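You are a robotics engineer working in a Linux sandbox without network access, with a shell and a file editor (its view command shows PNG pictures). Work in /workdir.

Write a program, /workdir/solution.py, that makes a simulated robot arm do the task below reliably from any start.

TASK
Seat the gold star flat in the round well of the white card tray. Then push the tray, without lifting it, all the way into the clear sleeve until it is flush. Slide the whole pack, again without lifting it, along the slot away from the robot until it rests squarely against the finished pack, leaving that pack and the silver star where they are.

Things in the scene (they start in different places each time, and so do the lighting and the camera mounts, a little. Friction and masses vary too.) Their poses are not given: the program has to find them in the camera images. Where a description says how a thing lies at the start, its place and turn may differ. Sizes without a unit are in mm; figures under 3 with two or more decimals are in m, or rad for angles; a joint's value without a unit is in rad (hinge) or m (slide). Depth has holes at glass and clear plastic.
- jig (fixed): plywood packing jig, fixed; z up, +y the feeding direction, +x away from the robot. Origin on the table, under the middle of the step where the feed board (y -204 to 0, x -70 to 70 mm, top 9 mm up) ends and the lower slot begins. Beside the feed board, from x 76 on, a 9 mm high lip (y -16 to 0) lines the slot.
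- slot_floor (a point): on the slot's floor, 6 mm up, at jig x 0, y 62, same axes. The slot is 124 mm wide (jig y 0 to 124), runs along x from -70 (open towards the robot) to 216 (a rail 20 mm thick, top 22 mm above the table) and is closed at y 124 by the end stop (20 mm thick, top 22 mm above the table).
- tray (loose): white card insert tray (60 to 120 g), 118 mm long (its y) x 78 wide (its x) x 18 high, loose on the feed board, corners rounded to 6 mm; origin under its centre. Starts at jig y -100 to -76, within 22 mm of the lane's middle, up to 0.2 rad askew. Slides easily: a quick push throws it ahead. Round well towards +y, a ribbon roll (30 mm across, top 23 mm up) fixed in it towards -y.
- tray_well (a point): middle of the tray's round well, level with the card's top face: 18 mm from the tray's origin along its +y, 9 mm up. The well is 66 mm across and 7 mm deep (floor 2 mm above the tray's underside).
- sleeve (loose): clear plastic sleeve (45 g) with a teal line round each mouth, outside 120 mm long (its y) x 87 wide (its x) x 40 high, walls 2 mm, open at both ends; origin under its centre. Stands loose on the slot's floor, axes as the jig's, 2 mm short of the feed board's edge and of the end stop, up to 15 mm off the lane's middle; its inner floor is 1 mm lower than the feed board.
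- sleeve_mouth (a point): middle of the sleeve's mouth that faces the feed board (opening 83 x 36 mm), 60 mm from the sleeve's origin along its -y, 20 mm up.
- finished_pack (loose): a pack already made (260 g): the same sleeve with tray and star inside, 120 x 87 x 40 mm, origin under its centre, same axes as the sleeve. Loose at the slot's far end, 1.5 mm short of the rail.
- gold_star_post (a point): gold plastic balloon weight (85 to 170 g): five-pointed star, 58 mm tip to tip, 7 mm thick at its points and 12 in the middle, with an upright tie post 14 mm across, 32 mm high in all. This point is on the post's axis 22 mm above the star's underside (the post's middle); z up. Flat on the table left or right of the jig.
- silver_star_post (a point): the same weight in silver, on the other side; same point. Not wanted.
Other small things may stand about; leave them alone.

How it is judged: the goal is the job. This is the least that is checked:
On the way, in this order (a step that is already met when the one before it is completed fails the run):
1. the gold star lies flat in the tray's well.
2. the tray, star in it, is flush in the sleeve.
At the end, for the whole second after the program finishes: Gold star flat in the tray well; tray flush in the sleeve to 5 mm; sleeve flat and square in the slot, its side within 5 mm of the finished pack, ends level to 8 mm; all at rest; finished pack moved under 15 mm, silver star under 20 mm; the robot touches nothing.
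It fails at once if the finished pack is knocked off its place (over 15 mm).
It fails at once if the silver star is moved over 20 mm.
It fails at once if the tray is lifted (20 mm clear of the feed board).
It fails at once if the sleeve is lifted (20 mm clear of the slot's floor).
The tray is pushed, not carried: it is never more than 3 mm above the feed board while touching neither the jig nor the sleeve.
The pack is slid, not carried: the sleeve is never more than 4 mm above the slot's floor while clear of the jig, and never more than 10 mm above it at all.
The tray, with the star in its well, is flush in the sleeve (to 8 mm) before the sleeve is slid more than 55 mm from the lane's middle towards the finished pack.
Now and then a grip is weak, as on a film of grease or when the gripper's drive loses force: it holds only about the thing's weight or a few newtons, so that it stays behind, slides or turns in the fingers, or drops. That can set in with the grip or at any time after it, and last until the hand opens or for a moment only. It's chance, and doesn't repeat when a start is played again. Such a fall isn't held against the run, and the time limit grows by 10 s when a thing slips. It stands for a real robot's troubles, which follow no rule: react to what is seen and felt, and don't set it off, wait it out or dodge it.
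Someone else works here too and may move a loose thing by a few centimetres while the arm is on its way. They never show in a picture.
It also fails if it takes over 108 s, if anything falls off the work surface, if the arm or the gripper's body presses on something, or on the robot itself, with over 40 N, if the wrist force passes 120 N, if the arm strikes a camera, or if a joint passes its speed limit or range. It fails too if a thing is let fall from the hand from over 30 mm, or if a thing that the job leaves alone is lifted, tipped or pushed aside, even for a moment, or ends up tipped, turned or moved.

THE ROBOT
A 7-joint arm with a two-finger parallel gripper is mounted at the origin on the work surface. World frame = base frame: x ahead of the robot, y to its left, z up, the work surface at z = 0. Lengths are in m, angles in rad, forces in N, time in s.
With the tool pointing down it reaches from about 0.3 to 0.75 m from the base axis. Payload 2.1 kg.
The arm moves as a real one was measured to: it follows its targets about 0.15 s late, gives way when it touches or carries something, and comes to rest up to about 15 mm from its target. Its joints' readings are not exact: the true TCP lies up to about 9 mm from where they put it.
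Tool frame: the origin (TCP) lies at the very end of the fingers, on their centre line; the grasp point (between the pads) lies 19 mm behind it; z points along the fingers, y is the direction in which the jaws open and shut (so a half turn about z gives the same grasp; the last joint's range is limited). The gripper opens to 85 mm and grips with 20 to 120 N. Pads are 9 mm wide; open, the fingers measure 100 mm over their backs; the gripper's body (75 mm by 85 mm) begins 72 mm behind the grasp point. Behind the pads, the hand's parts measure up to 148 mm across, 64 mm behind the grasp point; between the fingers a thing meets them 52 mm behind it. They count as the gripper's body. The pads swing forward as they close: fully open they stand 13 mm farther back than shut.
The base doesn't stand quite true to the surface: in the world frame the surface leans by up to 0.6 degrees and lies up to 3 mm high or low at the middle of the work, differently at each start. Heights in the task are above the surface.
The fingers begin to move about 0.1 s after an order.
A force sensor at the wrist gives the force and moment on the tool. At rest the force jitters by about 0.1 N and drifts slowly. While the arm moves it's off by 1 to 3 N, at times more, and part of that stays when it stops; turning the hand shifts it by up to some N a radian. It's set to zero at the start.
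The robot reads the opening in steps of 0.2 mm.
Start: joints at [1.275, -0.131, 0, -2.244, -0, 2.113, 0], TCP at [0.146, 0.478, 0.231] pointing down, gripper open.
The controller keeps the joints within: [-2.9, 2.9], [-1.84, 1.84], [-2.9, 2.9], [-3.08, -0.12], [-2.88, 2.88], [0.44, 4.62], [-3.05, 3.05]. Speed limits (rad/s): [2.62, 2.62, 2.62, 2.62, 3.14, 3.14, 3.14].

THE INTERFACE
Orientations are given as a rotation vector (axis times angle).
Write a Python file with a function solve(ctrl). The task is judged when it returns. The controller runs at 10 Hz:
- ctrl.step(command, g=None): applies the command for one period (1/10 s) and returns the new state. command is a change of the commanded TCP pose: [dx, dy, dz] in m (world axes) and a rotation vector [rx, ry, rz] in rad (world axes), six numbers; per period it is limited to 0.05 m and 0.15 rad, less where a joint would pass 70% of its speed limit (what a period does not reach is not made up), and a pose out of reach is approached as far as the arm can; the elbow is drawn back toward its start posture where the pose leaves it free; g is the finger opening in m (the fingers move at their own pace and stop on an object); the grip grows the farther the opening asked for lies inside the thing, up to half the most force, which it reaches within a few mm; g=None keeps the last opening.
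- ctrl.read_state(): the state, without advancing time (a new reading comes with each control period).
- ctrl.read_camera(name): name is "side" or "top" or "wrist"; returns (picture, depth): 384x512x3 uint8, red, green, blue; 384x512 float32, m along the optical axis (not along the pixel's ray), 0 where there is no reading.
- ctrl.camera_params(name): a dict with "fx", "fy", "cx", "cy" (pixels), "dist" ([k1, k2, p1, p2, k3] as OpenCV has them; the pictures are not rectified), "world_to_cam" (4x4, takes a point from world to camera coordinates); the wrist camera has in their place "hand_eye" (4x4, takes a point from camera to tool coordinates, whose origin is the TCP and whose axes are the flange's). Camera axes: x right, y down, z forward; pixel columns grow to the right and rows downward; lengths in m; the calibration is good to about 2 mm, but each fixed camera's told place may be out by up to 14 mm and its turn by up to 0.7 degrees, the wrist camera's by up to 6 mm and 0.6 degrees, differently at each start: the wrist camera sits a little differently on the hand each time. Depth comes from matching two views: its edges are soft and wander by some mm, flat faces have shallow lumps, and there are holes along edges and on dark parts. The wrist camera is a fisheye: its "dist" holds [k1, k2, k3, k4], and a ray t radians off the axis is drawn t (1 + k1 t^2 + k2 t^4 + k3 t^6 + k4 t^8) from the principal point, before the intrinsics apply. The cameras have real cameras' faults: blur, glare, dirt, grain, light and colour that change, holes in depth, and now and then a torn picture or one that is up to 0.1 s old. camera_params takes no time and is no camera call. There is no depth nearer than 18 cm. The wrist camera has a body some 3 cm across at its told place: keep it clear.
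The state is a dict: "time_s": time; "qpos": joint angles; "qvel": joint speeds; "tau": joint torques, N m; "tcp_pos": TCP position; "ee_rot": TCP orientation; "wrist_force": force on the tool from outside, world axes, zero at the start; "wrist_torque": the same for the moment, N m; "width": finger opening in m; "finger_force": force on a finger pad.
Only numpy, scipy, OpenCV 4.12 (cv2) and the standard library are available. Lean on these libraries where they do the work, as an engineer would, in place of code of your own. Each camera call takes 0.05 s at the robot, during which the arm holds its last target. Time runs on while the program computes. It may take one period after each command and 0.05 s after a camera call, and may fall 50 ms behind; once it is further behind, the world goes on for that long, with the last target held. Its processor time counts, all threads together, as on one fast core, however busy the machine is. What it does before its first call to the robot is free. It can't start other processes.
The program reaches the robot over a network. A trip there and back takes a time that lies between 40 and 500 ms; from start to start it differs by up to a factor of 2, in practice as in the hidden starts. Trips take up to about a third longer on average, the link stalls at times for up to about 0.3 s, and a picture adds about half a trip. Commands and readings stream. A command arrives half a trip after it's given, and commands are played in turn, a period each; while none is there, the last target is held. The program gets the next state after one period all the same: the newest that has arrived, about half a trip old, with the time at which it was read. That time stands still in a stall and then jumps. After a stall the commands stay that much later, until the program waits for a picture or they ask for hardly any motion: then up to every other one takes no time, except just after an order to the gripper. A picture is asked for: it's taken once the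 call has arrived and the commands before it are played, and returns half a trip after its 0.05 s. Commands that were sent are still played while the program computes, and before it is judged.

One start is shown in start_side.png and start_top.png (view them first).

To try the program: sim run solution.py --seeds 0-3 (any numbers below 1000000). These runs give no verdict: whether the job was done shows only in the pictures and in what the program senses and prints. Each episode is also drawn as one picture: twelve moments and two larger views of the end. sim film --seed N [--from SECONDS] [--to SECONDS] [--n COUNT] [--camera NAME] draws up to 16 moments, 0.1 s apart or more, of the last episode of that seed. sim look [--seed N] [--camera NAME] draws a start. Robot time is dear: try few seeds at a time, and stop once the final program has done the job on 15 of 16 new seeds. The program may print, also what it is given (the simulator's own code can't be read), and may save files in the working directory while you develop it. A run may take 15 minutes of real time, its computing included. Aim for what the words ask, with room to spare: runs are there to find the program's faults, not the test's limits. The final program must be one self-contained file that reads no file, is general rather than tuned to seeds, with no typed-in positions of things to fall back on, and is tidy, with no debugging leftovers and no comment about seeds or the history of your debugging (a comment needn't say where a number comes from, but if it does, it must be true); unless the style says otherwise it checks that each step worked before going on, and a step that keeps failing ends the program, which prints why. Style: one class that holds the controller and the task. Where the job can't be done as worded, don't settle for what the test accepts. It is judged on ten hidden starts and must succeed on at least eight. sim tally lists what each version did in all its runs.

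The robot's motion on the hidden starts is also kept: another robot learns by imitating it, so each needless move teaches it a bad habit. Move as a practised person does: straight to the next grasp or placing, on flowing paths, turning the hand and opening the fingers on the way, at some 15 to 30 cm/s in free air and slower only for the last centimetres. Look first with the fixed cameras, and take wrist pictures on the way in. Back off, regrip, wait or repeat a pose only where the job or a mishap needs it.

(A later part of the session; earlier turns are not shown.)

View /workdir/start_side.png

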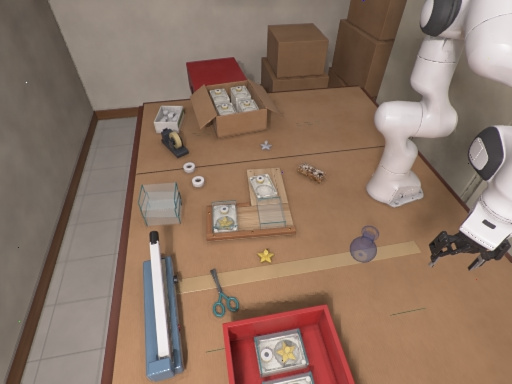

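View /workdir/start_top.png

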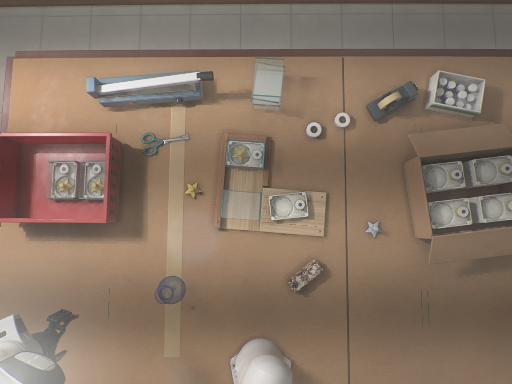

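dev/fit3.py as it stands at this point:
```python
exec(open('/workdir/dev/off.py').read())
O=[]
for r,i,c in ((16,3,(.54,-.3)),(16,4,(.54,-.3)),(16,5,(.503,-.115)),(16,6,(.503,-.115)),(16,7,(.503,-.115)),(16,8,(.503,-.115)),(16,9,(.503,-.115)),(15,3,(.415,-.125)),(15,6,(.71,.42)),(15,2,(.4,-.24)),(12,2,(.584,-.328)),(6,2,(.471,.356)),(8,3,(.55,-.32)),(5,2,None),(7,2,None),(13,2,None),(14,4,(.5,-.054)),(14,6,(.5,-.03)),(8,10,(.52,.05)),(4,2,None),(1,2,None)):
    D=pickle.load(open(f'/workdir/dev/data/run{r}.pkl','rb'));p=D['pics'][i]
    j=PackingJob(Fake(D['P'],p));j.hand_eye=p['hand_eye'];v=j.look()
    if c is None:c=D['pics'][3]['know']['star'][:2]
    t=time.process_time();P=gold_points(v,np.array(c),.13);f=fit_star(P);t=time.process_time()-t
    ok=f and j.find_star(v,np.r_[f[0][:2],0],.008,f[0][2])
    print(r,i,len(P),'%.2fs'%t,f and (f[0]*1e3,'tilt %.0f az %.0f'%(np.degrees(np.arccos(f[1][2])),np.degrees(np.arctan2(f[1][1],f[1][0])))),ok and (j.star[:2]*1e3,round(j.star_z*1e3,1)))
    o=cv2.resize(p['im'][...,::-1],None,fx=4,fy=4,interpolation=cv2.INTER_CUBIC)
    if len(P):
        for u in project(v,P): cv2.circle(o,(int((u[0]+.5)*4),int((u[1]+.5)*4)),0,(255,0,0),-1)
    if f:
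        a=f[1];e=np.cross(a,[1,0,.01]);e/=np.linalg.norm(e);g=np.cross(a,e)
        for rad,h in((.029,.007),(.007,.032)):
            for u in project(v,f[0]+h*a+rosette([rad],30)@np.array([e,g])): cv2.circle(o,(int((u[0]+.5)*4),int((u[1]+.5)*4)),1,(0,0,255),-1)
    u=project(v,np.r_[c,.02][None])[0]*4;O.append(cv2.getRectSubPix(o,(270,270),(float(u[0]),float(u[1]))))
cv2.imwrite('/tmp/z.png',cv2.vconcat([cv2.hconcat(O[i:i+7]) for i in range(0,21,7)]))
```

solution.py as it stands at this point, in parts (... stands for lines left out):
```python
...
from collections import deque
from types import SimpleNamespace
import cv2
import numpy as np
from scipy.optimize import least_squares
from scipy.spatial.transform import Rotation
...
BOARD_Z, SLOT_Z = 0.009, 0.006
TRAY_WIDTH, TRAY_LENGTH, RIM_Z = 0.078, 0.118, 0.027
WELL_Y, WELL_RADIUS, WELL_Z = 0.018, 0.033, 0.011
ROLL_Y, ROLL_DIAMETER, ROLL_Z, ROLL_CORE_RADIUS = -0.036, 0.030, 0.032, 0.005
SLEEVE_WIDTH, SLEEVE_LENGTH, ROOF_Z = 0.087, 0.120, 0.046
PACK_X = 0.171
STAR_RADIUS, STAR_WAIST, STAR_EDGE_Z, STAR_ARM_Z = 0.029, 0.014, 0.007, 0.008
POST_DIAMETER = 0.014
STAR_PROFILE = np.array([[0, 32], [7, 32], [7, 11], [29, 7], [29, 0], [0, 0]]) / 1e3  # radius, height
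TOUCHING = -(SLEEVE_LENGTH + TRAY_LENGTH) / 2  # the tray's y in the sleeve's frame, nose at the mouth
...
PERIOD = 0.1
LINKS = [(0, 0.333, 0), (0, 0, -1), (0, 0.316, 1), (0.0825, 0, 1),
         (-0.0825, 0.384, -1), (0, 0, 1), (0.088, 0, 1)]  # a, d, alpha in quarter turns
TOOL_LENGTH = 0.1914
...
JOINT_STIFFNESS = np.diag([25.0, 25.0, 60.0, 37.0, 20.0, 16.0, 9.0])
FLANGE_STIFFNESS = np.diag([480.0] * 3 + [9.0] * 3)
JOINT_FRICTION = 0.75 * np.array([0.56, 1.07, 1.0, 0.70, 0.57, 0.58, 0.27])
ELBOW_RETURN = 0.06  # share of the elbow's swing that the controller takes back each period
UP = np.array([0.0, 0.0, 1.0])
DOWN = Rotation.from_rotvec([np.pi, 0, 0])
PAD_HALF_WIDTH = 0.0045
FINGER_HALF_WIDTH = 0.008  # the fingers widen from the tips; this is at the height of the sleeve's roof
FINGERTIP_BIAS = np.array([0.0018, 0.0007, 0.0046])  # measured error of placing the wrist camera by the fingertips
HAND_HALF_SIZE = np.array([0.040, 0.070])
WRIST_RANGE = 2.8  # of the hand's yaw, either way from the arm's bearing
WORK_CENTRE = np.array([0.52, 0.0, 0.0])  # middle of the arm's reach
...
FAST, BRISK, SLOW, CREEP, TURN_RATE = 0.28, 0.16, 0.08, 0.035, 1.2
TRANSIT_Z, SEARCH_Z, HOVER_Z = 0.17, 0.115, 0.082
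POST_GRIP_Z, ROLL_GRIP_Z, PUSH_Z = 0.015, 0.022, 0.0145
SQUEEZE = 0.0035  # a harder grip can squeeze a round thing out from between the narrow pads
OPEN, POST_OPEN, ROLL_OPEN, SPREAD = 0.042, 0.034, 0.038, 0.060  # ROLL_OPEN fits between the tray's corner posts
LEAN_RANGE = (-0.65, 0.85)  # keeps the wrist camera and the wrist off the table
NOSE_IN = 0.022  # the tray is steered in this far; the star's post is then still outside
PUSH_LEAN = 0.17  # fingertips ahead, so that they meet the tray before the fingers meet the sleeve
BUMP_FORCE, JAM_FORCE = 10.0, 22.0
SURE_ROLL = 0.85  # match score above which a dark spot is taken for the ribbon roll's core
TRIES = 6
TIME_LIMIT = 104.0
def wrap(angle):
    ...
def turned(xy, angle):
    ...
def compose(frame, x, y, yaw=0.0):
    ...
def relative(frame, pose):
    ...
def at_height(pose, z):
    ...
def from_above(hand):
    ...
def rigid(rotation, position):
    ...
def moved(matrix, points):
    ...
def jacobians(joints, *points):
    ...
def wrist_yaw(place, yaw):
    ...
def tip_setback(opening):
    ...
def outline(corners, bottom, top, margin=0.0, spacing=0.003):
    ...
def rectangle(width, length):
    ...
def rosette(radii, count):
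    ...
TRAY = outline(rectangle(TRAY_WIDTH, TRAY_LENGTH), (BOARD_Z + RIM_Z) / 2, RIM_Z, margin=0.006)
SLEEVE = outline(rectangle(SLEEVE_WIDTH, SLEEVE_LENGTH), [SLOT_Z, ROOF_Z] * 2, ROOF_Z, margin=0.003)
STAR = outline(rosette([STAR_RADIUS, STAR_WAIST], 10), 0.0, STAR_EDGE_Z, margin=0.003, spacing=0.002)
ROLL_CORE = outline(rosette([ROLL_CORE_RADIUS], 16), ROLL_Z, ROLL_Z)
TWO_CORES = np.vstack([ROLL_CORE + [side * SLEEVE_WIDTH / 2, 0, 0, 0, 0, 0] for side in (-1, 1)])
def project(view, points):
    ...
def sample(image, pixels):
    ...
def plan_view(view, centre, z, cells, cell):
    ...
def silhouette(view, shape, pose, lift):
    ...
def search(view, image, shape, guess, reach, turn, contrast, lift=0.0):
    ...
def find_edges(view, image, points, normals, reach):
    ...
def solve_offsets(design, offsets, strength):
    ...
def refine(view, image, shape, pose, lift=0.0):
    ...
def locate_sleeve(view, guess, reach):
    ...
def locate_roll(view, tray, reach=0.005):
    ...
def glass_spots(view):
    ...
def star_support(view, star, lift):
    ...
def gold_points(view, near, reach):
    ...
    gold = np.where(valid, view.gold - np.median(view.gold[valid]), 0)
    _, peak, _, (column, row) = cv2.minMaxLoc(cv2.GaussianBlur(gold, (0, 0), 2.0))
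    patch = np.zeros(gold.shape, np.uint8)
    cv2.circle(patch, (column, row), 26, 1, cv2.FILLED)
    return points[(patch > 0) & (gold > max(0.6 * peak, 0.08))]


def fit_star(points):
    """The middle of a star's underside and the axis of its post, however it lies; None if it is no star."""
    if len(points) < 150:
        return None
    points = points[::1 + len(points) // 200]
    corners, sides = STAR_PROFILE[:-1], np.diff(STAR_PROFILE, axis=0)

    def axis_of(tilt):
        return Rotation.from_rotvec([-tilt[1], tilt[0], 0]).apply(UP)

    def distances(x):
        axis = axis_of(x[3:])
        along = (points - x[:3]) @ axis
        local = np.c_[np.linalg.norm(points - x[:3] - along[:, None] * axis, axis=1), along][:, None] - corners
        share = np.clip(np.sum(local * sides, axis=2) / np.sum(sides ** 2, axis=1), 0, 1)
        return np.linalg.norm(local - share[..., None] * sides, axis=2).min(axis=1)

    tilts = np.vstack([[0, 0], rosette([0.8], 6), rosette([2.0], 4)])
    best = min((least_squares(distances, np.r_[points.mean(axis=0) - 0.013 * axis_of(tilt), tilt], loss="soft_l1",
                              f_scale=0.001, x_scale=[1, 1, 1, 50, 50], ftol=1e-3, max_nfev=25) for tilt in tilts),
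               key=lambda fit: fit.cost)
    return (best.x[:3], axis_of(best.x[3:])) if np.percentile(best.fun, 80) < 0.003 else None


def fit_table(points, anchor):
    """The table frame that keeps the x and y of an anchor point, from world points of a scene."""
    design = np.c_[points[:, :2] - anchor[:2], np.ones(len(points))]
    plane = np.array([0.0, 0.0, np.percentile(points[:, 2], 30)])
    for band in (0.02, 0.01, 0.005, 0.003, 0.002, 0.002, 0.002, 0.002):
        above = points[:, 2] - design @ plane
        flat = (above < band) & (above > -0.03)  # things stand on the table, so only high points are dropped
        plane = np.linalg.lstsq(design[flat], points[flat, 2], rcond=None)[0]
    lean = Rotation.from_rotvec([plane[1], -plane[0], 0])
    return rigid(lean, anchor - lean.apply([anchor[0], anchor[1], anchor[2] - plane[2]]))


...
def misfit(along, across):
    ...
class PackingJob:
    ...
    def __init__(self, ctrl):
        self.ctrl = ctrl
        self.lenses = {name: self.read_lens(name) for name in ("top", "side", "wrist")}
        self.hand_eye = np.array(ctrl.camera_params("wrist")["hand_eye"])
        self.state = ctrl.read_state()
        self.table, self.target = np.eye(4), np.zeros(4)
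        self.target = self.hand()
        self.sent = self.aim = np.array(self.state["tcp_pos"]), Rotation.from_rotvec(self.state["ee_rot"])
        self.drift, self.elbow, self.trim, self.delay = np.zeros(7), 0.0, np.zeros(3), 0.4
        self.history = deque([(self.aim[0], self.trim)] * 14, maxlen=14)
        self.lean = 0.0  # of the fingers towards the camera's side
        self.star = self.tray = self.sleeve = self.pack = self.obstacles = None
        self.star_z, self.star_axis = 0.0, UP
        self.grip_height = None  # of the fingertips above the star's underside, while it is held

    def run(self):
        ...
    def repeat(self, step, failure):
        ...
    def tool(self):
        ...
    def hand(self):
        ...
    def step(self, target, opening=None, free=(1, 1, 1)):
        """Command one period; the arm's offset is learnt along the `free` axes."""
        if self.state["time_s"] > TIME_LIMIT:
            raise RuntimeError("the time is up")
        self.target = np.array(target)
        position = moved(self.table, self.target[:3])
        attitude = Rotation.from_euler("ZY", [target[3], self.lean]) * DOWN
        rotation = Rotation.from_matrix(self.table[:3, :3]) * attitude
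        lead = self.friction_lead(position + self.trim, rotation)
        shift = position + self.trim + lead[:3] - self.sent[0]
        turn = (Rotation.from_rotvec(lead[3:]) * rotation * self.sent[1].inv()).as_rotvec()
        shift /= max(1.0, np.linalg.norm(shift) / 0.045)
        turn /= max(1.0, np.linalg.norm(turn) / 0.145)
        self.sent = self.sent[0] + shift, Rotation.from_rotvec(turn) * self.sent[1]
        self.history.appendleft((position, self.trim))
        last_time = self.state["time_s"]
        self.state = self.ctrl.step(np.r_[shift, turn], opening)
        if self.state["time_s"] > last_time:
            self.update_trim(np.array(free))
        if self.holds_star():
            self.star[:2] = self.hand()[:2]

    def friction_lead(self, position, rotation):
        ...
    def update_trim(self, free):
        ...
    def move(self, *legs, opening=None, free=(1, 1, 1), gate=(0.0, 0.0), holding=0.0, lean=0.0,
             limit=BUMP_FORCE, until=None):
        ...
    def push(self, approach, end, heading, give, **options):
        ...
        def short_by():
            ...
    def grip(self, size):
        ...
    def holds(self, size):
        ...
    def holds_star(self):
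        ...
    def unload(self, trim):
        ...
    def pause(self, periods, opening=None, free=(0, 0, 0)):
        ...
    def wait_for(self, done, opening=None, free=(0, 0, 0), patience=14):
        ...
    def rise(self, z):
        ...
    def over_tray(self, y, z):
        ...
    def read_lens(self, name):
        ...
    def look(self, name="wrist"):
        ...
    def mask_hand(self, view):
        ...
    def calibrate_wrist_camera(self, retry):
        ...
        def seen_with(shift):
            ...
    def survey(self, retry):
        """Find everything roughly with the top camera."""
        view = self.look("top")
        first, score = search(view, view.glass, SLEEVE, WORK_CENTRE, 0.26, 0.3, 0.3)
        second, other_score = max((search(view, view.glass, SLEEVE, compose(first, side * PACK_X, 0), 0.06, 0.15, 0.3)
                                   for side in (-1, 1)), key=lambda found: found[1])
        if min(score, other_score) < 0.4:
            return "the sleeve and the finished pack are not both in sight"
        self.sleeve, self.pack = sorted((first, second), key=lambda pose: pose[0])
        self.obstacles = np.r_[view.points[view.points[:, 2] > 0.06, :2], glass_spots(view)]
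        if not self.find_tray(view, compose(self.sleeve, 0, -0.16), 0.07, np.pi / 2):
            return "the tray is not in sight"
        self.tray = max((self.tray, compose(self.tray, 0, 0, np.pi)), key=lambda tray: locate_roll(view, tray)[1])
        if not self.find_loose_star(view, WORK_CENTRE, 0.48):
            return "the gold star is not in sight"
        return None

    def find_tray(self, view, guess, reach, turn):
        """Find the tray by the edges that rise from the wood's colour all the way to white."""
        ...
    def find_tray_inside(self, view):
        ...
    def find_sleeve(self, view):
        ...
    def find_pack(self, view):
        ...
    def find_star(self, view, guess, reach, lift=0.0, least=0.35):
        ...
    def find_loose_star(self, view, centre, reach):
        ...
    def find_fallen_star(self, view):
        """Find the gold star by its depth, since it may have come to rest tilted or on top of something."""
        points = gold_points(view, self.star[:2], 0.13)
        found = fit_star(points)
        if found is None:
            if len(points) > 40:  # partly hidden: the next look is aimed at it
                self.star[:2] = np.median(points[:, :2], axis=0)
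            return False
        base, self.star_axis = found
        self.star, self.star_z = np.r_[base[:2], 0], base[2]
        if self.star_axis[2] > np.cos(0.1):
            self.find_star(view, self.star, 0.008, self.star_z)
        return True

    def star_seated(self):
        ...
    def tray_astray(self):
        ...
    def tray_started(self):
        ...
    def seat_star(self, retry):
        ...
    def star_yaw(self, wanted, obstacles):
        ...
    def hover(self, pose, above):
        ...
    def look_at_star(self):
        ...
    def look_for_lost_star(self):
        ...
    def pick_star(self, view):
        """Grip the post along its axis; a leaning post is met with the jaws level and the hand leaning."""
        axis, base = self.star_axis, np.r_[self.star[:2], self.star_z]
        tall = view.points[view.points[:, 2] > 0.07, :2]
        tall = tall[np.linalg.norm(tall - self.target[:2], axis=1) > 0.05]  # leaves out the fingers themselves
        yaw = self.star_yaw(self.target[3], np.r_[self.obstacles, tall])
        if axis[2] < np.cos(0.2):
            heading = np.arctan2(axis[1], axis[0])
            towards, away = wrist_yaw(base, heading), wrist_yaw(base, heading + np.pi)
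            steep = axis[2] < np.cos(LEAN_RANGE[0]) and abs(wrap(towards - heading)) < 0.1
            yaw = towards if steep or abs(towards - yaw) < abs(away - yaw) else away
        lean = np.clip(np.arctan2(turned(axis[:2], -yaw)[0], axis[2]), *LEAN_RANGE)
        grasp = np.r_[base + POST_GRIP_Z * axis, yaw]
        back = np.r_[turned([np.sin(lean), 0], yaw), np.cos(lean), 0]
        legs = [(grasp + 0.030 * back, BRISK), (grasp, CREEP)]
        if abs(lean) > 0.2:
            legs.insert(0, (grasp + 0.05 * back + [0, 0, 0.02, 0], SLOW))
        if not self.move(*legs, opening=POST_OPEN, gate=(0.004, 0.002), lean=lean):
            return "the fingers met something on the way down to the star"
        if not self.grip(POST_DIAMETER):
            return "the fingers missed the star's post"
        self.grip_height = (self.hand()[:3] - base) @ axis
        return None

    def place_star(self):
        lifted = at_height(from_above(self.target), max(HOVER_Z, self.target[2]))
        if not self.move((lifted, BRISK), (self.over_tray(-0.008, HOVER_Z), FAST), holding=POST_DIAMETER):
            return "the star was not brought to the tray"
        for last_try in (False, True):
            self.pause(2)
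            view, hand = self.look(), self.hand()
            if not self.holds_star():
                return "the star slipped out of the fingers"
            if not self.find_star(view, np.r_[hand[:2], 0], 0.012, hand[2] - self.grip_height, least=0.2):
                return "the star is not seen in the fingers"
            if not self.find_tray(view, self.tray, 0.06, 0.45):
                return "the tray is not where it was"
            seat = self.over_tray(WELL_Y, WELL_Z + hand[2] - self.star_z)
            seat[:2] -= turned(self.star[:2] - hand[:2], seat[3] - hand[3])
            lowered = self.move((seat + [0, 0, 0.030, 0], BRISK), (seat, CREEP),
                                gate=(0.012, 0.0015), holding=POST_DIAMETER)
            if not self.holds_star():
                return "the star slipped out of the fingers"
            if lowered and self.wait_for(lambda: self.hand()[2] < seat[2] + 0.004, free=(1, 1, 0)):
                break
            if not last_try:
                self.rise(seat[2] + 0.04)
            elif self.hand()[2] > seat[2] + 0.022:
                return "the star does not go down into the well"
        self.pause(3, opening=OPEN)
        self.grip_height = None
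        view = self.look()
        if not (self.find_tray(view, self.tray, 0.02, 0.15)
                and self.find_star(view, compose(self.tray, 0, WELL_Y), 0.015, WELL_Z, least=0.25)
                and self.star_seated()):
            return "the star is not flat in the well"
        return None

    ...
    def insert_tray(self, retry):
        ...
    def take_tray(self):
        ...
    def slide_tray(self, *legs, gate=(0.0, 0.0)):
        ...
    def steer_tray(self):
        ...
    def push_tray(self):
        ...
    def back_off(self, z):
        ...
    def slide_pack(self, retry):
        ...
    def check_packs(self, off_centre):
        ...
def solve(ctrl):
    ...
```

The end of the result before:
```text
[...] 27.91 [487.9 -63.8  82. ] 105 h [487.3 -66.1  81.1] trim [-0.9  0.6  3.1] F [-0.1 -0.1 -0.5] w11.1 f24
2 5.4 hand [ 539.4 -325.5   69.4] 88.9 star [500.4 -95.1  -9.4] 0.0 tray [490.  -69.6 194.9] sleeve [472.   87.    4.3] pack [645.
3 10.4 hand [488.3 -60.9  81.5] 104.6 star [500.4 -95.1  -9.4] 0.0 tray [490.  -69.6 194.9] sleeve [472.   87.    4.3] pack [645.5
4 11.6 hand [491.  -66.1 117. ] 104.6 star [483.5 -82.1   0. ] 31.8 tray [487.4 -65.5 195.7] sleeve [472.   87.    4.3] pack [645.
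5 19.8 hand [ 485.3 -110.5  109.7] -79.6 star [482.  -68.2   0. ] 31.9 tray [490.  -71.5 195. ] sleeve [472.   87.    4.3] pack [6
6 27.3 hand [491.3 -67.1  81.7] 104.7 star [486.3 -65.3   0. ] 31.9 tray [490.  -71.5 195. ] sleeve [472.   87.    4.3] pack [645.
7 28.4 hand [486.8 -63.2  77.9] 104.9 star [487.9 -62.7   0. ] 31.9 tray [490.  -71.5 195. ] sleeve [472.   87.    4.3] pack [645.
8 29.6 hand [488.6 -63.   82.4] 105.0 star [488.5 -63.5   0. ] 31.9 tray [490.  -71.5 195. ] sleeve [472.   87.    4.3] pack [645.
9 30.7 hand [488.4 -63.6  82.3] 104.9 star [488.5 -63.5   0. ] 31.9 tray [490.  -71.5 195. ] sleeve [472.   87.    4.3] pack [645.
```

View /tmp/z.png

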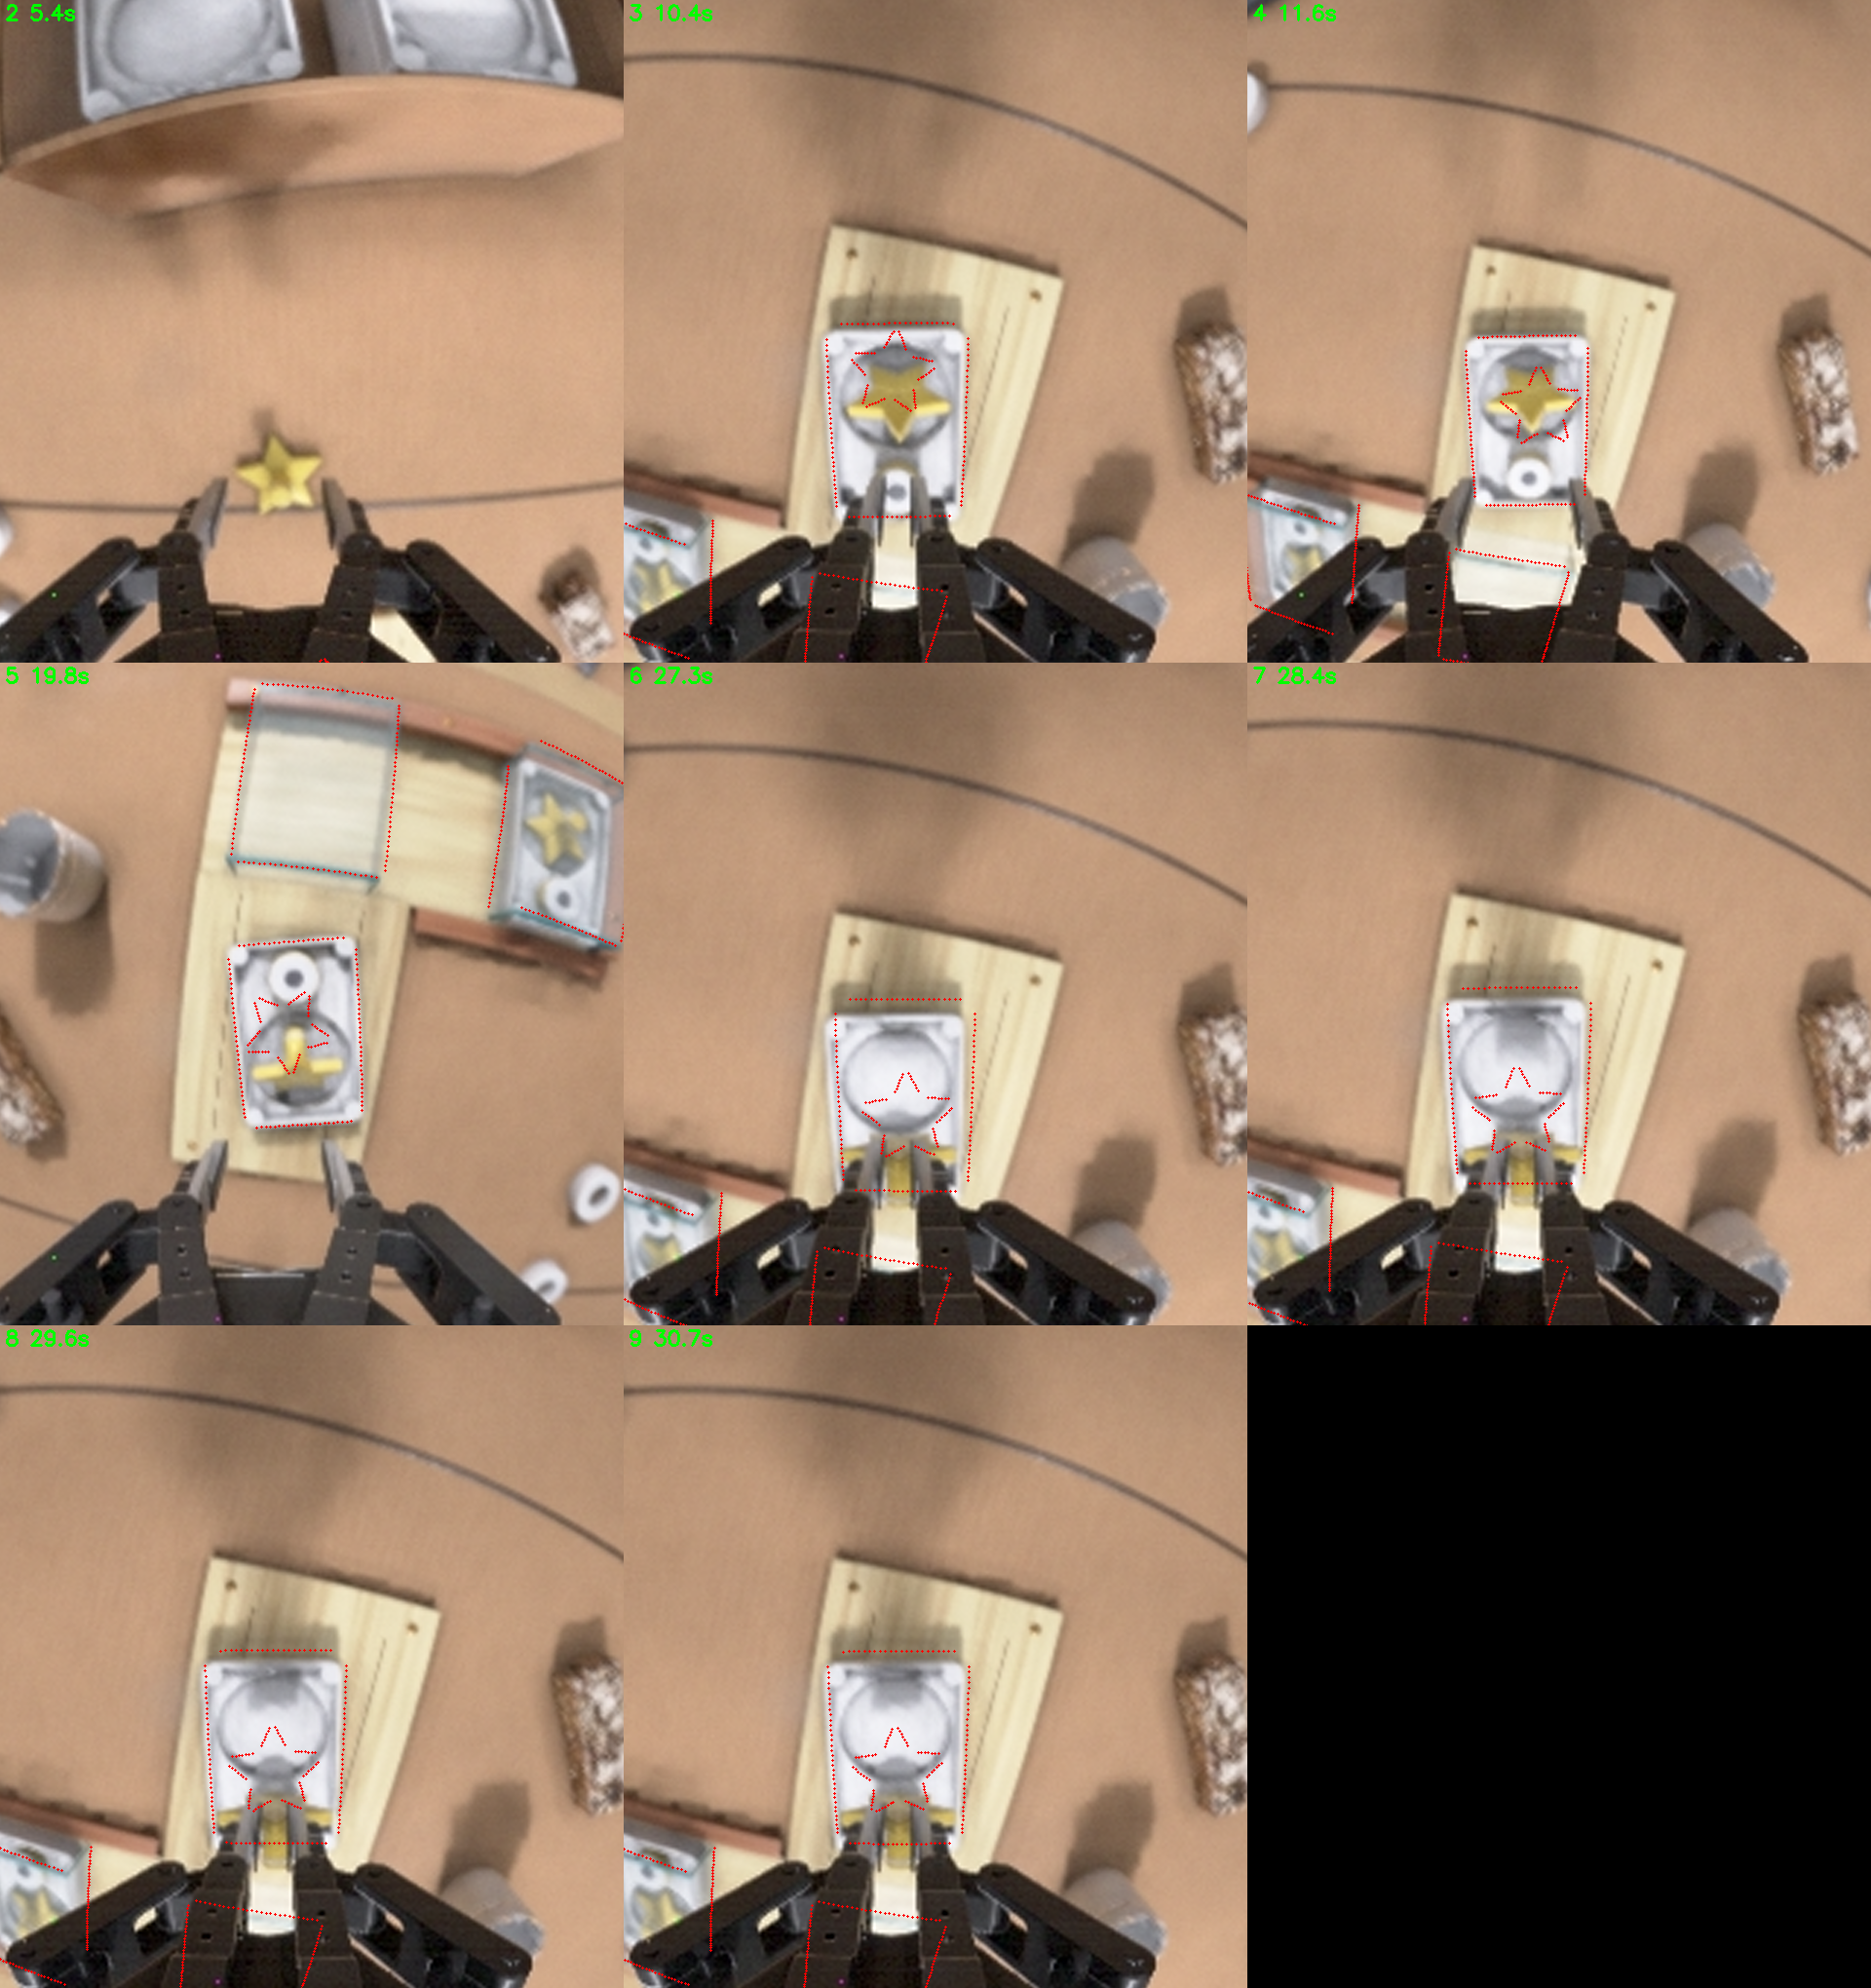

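```bash
cd /workdir; python3 - <<'E'
s=open('solution.py').read()
def R(a,b):
    global s
    assert s.count(a)==1,(s.count(a),a)
    s=s.replace(a,b)
def between(a,b,new):
    global s
    i=s.index(a);j=s.index(b,i);s=s[:i]+new+s[j:]
R('def fit_star(points):','def fit_star(points, eye):')
R('found = fit_star(points)','found = fit_star(points, view.pose[:3, 3])')
between('    tilts = np.vstack','def fit_table','''    def cost(fit):
        """A post that faces the camera must be among the points."""
        base, axis = fit.x[:3], axis_of(fit.x[3:])
        unseen = (eye - base) @ axis > 0 and np.mean((points - base) @ axis > 0.02) < 0.02
        return np.inf if unseen else fit.cost

    def fit_from(x):
        return least_squares(distances, x, loss="soft_l1", f_scale=0.001, x_scale=[1, 1, 1, 50, 50],
                             ftol=1e-3, max_nfev=25)

    tilts = np.vstack([[0, 0], rosette([0.8], 6), rosette([2.0], 6)])
    best = min((fit_from(np.r_[points.mean(axis=0) - 0.01 * axis_of(tilt), tilt]) for tilt in tilts), key=cost)
    nudges = Rotation.from_rotvec([-best.x[4], best.x[3], 0]).apply(np.c_[rosette([0.009], 4), np.zeros(4)])
    best = min(best, *(fit_from(best.x + np.r_[nudge, 0, 0]) for nudge in nudges), key=cost)
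    good = np.isfinite(cost(best)) and np.percentile(best.fun, 80) < 0.003
    return (best.x[:3], axis_of(best.x[3:])) if good else None


''')
R('''        self.grip_height = None  # of the fingertips above the star's underside, while it is held
''','''        self.star_home = None  # where it first lay: a clear, flat spot
        self.grip_height = None  # of the fingertips above the star's underside, while it is held
        self.askew = 0.0  # angle between the held star's post and the fingers
''')
R('''            return "the gold star is not in sight"
        return None

    def find_tray(''','''            return "the gold star is not in sight"
        self.star_home = self.star[:2].copy()
        return None

    def find_tray(''')
R('''        lean = np.clip(np.arctan2(turned(axis[:2], -yaw)[0], axis[2]), *LEAN_RANGE)
        grasp = np.r_[base + POST_GRIP_Z * axis, yaw]
        back = np.r_[turned([np.sin(lean), 0], yaw), np.cos(lean), 0]
''','''        tilt = np.arctan2(turned(axis[:2], -yaw)[0], axis[2])
        lean = np.clip(tilt, *LEAN_RANGE)
        back = np.r_[turned([np.sin(lean), 0], yaw), np.cos(lean), 0]
        grasp = np.r_[base + POST_GRIP_Z * axis, yaw] + abs(np.sin(tilt - lean)) * np.r_[0.01 * axis - 0.004 * UP, 0]
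''')
R('''        self.grip_height = (self.hand()[:3] - base) @ axis
        return None
''','''        self.grip_height, self.askew = (self.hand()[:3] - base) @ axis, tilt - lean
        return self.set_star_down() if abs(self.askew) > 0.3 else None

    def set_star_down(self):
        """Put a star that sits askew in the fingers back on the table, so that it settles flat."""
        outward = self.star_home - self.tray[:2]
        spot = np.r_[self.star_home, wrist_yaw(self.star_home, np.arctan2(outward[1], outward[0]))]
        lean = np.clip(-self.askew, *LEAN_RANGE)
        tilt = abs(self.askew + lean)
        low = self.grip_height * np.cos(tilt) + 0.9 * STAR_RADIUS * np.sin(tilt)
        if self.move((at_height(from_above(self.target), SEARCH_Z), BRISK), (at_height(spot, SEARCH_Z), BRISK),
                     holding=POST_DIAMETER):
            self.move((at_height(spot, low + 0.02), SLOW), (at_height(spot, low), CREEP), lean=lean)
            self.move((self.target, SLOW), lean=lean)
            self.grip_height = None
        return "the star sat askew in the fingers"
''')
R('''            self.move((self.target, SLOW), lean=lean)
''','''            self.pause(4)
''')
R('''                return "the star is not seen in the fingers"
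''','''                if last_try:
                    return self.set_star_down()
                continue
''')
R('''        lead = self.friction_lead(position + self.trim, rotation)
''','''        if (rotation * self.aim[1].inv()).magnitude() > 0.05:  # a turning hand strays, which is no offset
            self.steady_from = self.state["time_s"] + self.delay + PERIOD
        lead = self.friction_lead(position + self.trim, rotation)
''')
R('''            self.update_trim(np.array(free))
''','''            self.update_trim(np.array(free) * (last_time >= self.steady_from))
''')
R('''        self.history = deque(''','''        self.steady_from = 0.0
        self.history = deque(''')
open('solution.py','w').write(s)
E
sed -i 's/f=fit_star(P)/f=fit_star(P,v.pose[:3,3])/; s/(8,10,(.52,.05)),(4,2,None),(1,2,None)/(18,3,(.49,-.085)),(18,4,(.49,-.085)),(18,5,(.49,-.085))/' dev/fit3.py; python3 dev/fit3.py | cut -c1-75
```

View /tmp/z.png

```text
16 3 307 0.13s (array([ 537., -300.,   -1.]), 'tilt 2 az -146') (array([ 53
16 4 337 0.11s (array([ 539.6, -299.7,   -0.7]), 'tilt 1 az -83') (array([ 
16 5 397 0.14s (array([ 506. , -119.9,   24.2]), 'tilt 39 az 105') (array([
16 6 305 0.13s (array([ 503.8, -118.7,   24.2]), 'tilt 40 az 104') (array([
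16 7 262 0.12s (array([ 507. , -118.7,   24. ]), 'tilt 39 az 106') (array([
16 8 263 0.11s (array([ 504.9, -119.5,   23.9]), 'tilt 39 az 105') (array([
16 9 261 0.13s (array([ 506. , -118.4,   23.7]), 'tilt 37 az 108') (array([
15 3 94 0.01s None None
15 6 12 0.01s None None
15 2 370 0.12s (array([ 399.2, -241. ,   -0.8]), 'tilt 3 az 153') (array([ 
12 2 339 0.11s (array([ 580.5, -327.8,   -1.1]), 'tilt 1 az 162') (array([ 
6 2 239 0.12s (array([472.8, 357.9,  -1. ]), 'tilt 1 az 120') (array([472. 
8 3 318 0.10s (array([ 553.2, -321.7,   -0.4]), 'tilt 2 az 174') (array([ 5
5 2 335 0.11s (array([407.6, 279.7,  -1. ]), 'tilt 1 az 58') (array([408.3,
7 2 329 0.13s (array([ 565.4, -367.8,   -1. ]), 'tilt 2 az 109') (array([ 5
13 2 395 0.12s (array([ 546.3, -319.8,   -1.1]), 'tilt 0 az -81') (array([ 
14 4 313 0.12s (array([501. , -54.2,   9.9]), 'tilt 0 az -117') (array([501
14 6 37 0.01s None None
18 3 343 0.15s (array([ 488.8, -100.9,   43.3]), 'tilt 122 az 117') (array(
18 4 240 0.14s (array([485.9, -99.7,  44.2]), 'tilt 123 az 116') (array([49
18 5 192 0.14s (array([494.3, -95.7,  33.1]), 'tilt 124 az 106') (array([49
```

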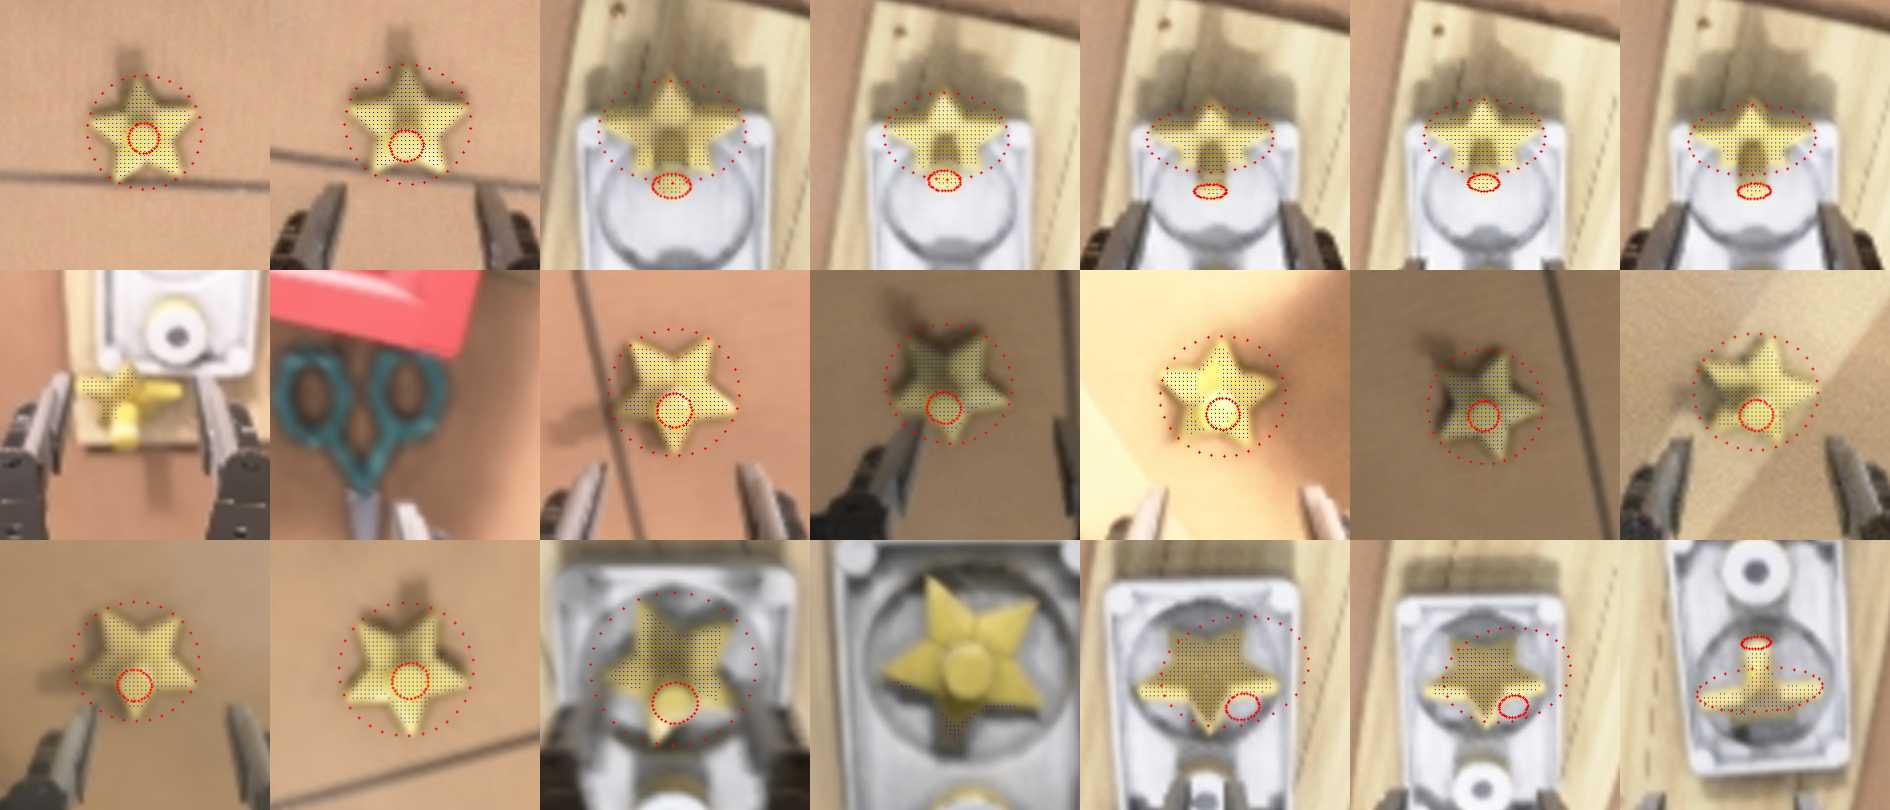

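```bash
cd /workdir; python3 - <<'E'
s=open('solution.py').read()
def R(a,b):
    global s
    assert s.count(a)==1,(s.count(a),a)
    s=s.replace(a,b)
R('''        return np.linalg.norm(local - share[..., None] * sides, axis=2).min(axis=1)
''','''        facing = (eye - x[:3]) @ axis / np.linalg.norm(eye - x[:3])
        visible = facing * np.sign(sides[:, 0]) > -0.4
        return np.linalg.norm(local - share[..., None] * sides, axis=2)[:, visible].min(axis=1)
''')
R('''        grasp = np.r_[base + POST_GRIP_Z * axis, yaw] + abs(np.sin(tilt - lean)) * np.r_[0.01 * axis - 0.004 * UP, 0]
''','''        across = abs(np.sin(tilt - lean))  # fingers that cross the post take it farther from the points, and deeper
        grasp = np.r_[base + (POST_GRIP_Z + 0.009 * across) * axis, yaw] - 0.003 * across * back
''')
open('solution.py','w').write(s)
E
python3 dev/fit3.py | cut -c1-75 | sed -n '3,7p;19,21p'
(echo "DIST=0.06"; cat dev/f1.py) > /tmp/f.py; python3 dev/mk.py /tmp/f.py; sim run dev/rec.py --seeds 61,11
```

```text
16 5 397 0.11s (array([ 506. , -119.7,   24. ]), 'tilt 38 az 105') (array([
16 6 305 0.11s (array([ 504. , -118.4,   23.8]), 'tilt 38 az 106') (array([
16 7 262 0.11s (array([ 506.7, -118.5,   23.4]), 'tilt 37 az 104') (array([
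16 8 263 0.11s (array([ 505. , -119.4,   23.5]), 'tilt 38 az 105') (array([
16 9 261 0.11s (array([ 505.6, -118.5,   23.4]), 'tilt 37 az 107') (array([
18 3 343 0.15s (array([497.2, -94.7,  28.7]), 'tilt 123 az 107') (array([49
18 4 240 0.13s (array([494.7, -82.5,  45. ]), 'tilt 124 az 107') (array([49
18 5 192 0.13s (array([494.3, -95.7,  33.1]), 'tilt 124 az 106') (array([49
seed 61: ran (50.23 s, 1.12 s of it while the program computed)
  peaks (forces smoothed over 0.04 s; joint_speed as a share of its limit): {'wrist_N': 10.89, 'joint_speed': 0.43}; upsets: ['gold_star was moved 24 mm at 4.2 s']
  printed:
    fault at 9.175
    10.3 s: the star slipped out of the fingers
    in well [ 1.2 37.2] z 24.7
    15.2 s: the star was not brought to the tray
    in well [ 6.9 33.6] z 22.8
    in hand [1.7 0.5] h 16.9 12.6 w 11.3 f 36
    in well [-0.3 -7.6] z 11.0
    26.3 s: the star is not flat in the well
    in well [-0.3 -4.4] z 10.1
    flush [-0.7 -0.1  0. ]
    gap -0.0 across 0.3
    done
    run 20 cpu [0.02, 0.17, 0.03, 0.01, 0.16, 0.18, 0.08, 0.04, 0.16, 0.03, 0.07, 0.06, 0.05, 0] delay 0.42 handeye [-1.9 -2.5 -2.5]
seed 11: ran (40.87 s, 0.68 s of it while the program computed)
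  peaks (forces smoothed over 0.04 s; joint_speed as a share of its limit): {'wrist_N': 11.28, 'joint_speed': 0.7}
  printed:
    fault at 7.0583
    8.3 s: the star slipped out of the fingers
    in hand [ 2.3 -0.2] h 15.6 15.6 w 11.3 f 35
    in well [1.3 0.9] z 11.0
    flush [1.  0.3 0. ]
    gap 1.0 across -1.5
    done
    run 19 cpu [0.03, 0.18, 0.03, 0.01, 0.12, 0.09, 0.04, 0.03, 0.07, 0.05, 0.05, 0] delay 0.47 handeye [-4.1  2.5 -3.8]
seed 11 drawn, picture: /workdir/pics/film_22_11.png
seed 61 drawn, picture: /workdir/pics/film_22_61.png
2 run
```

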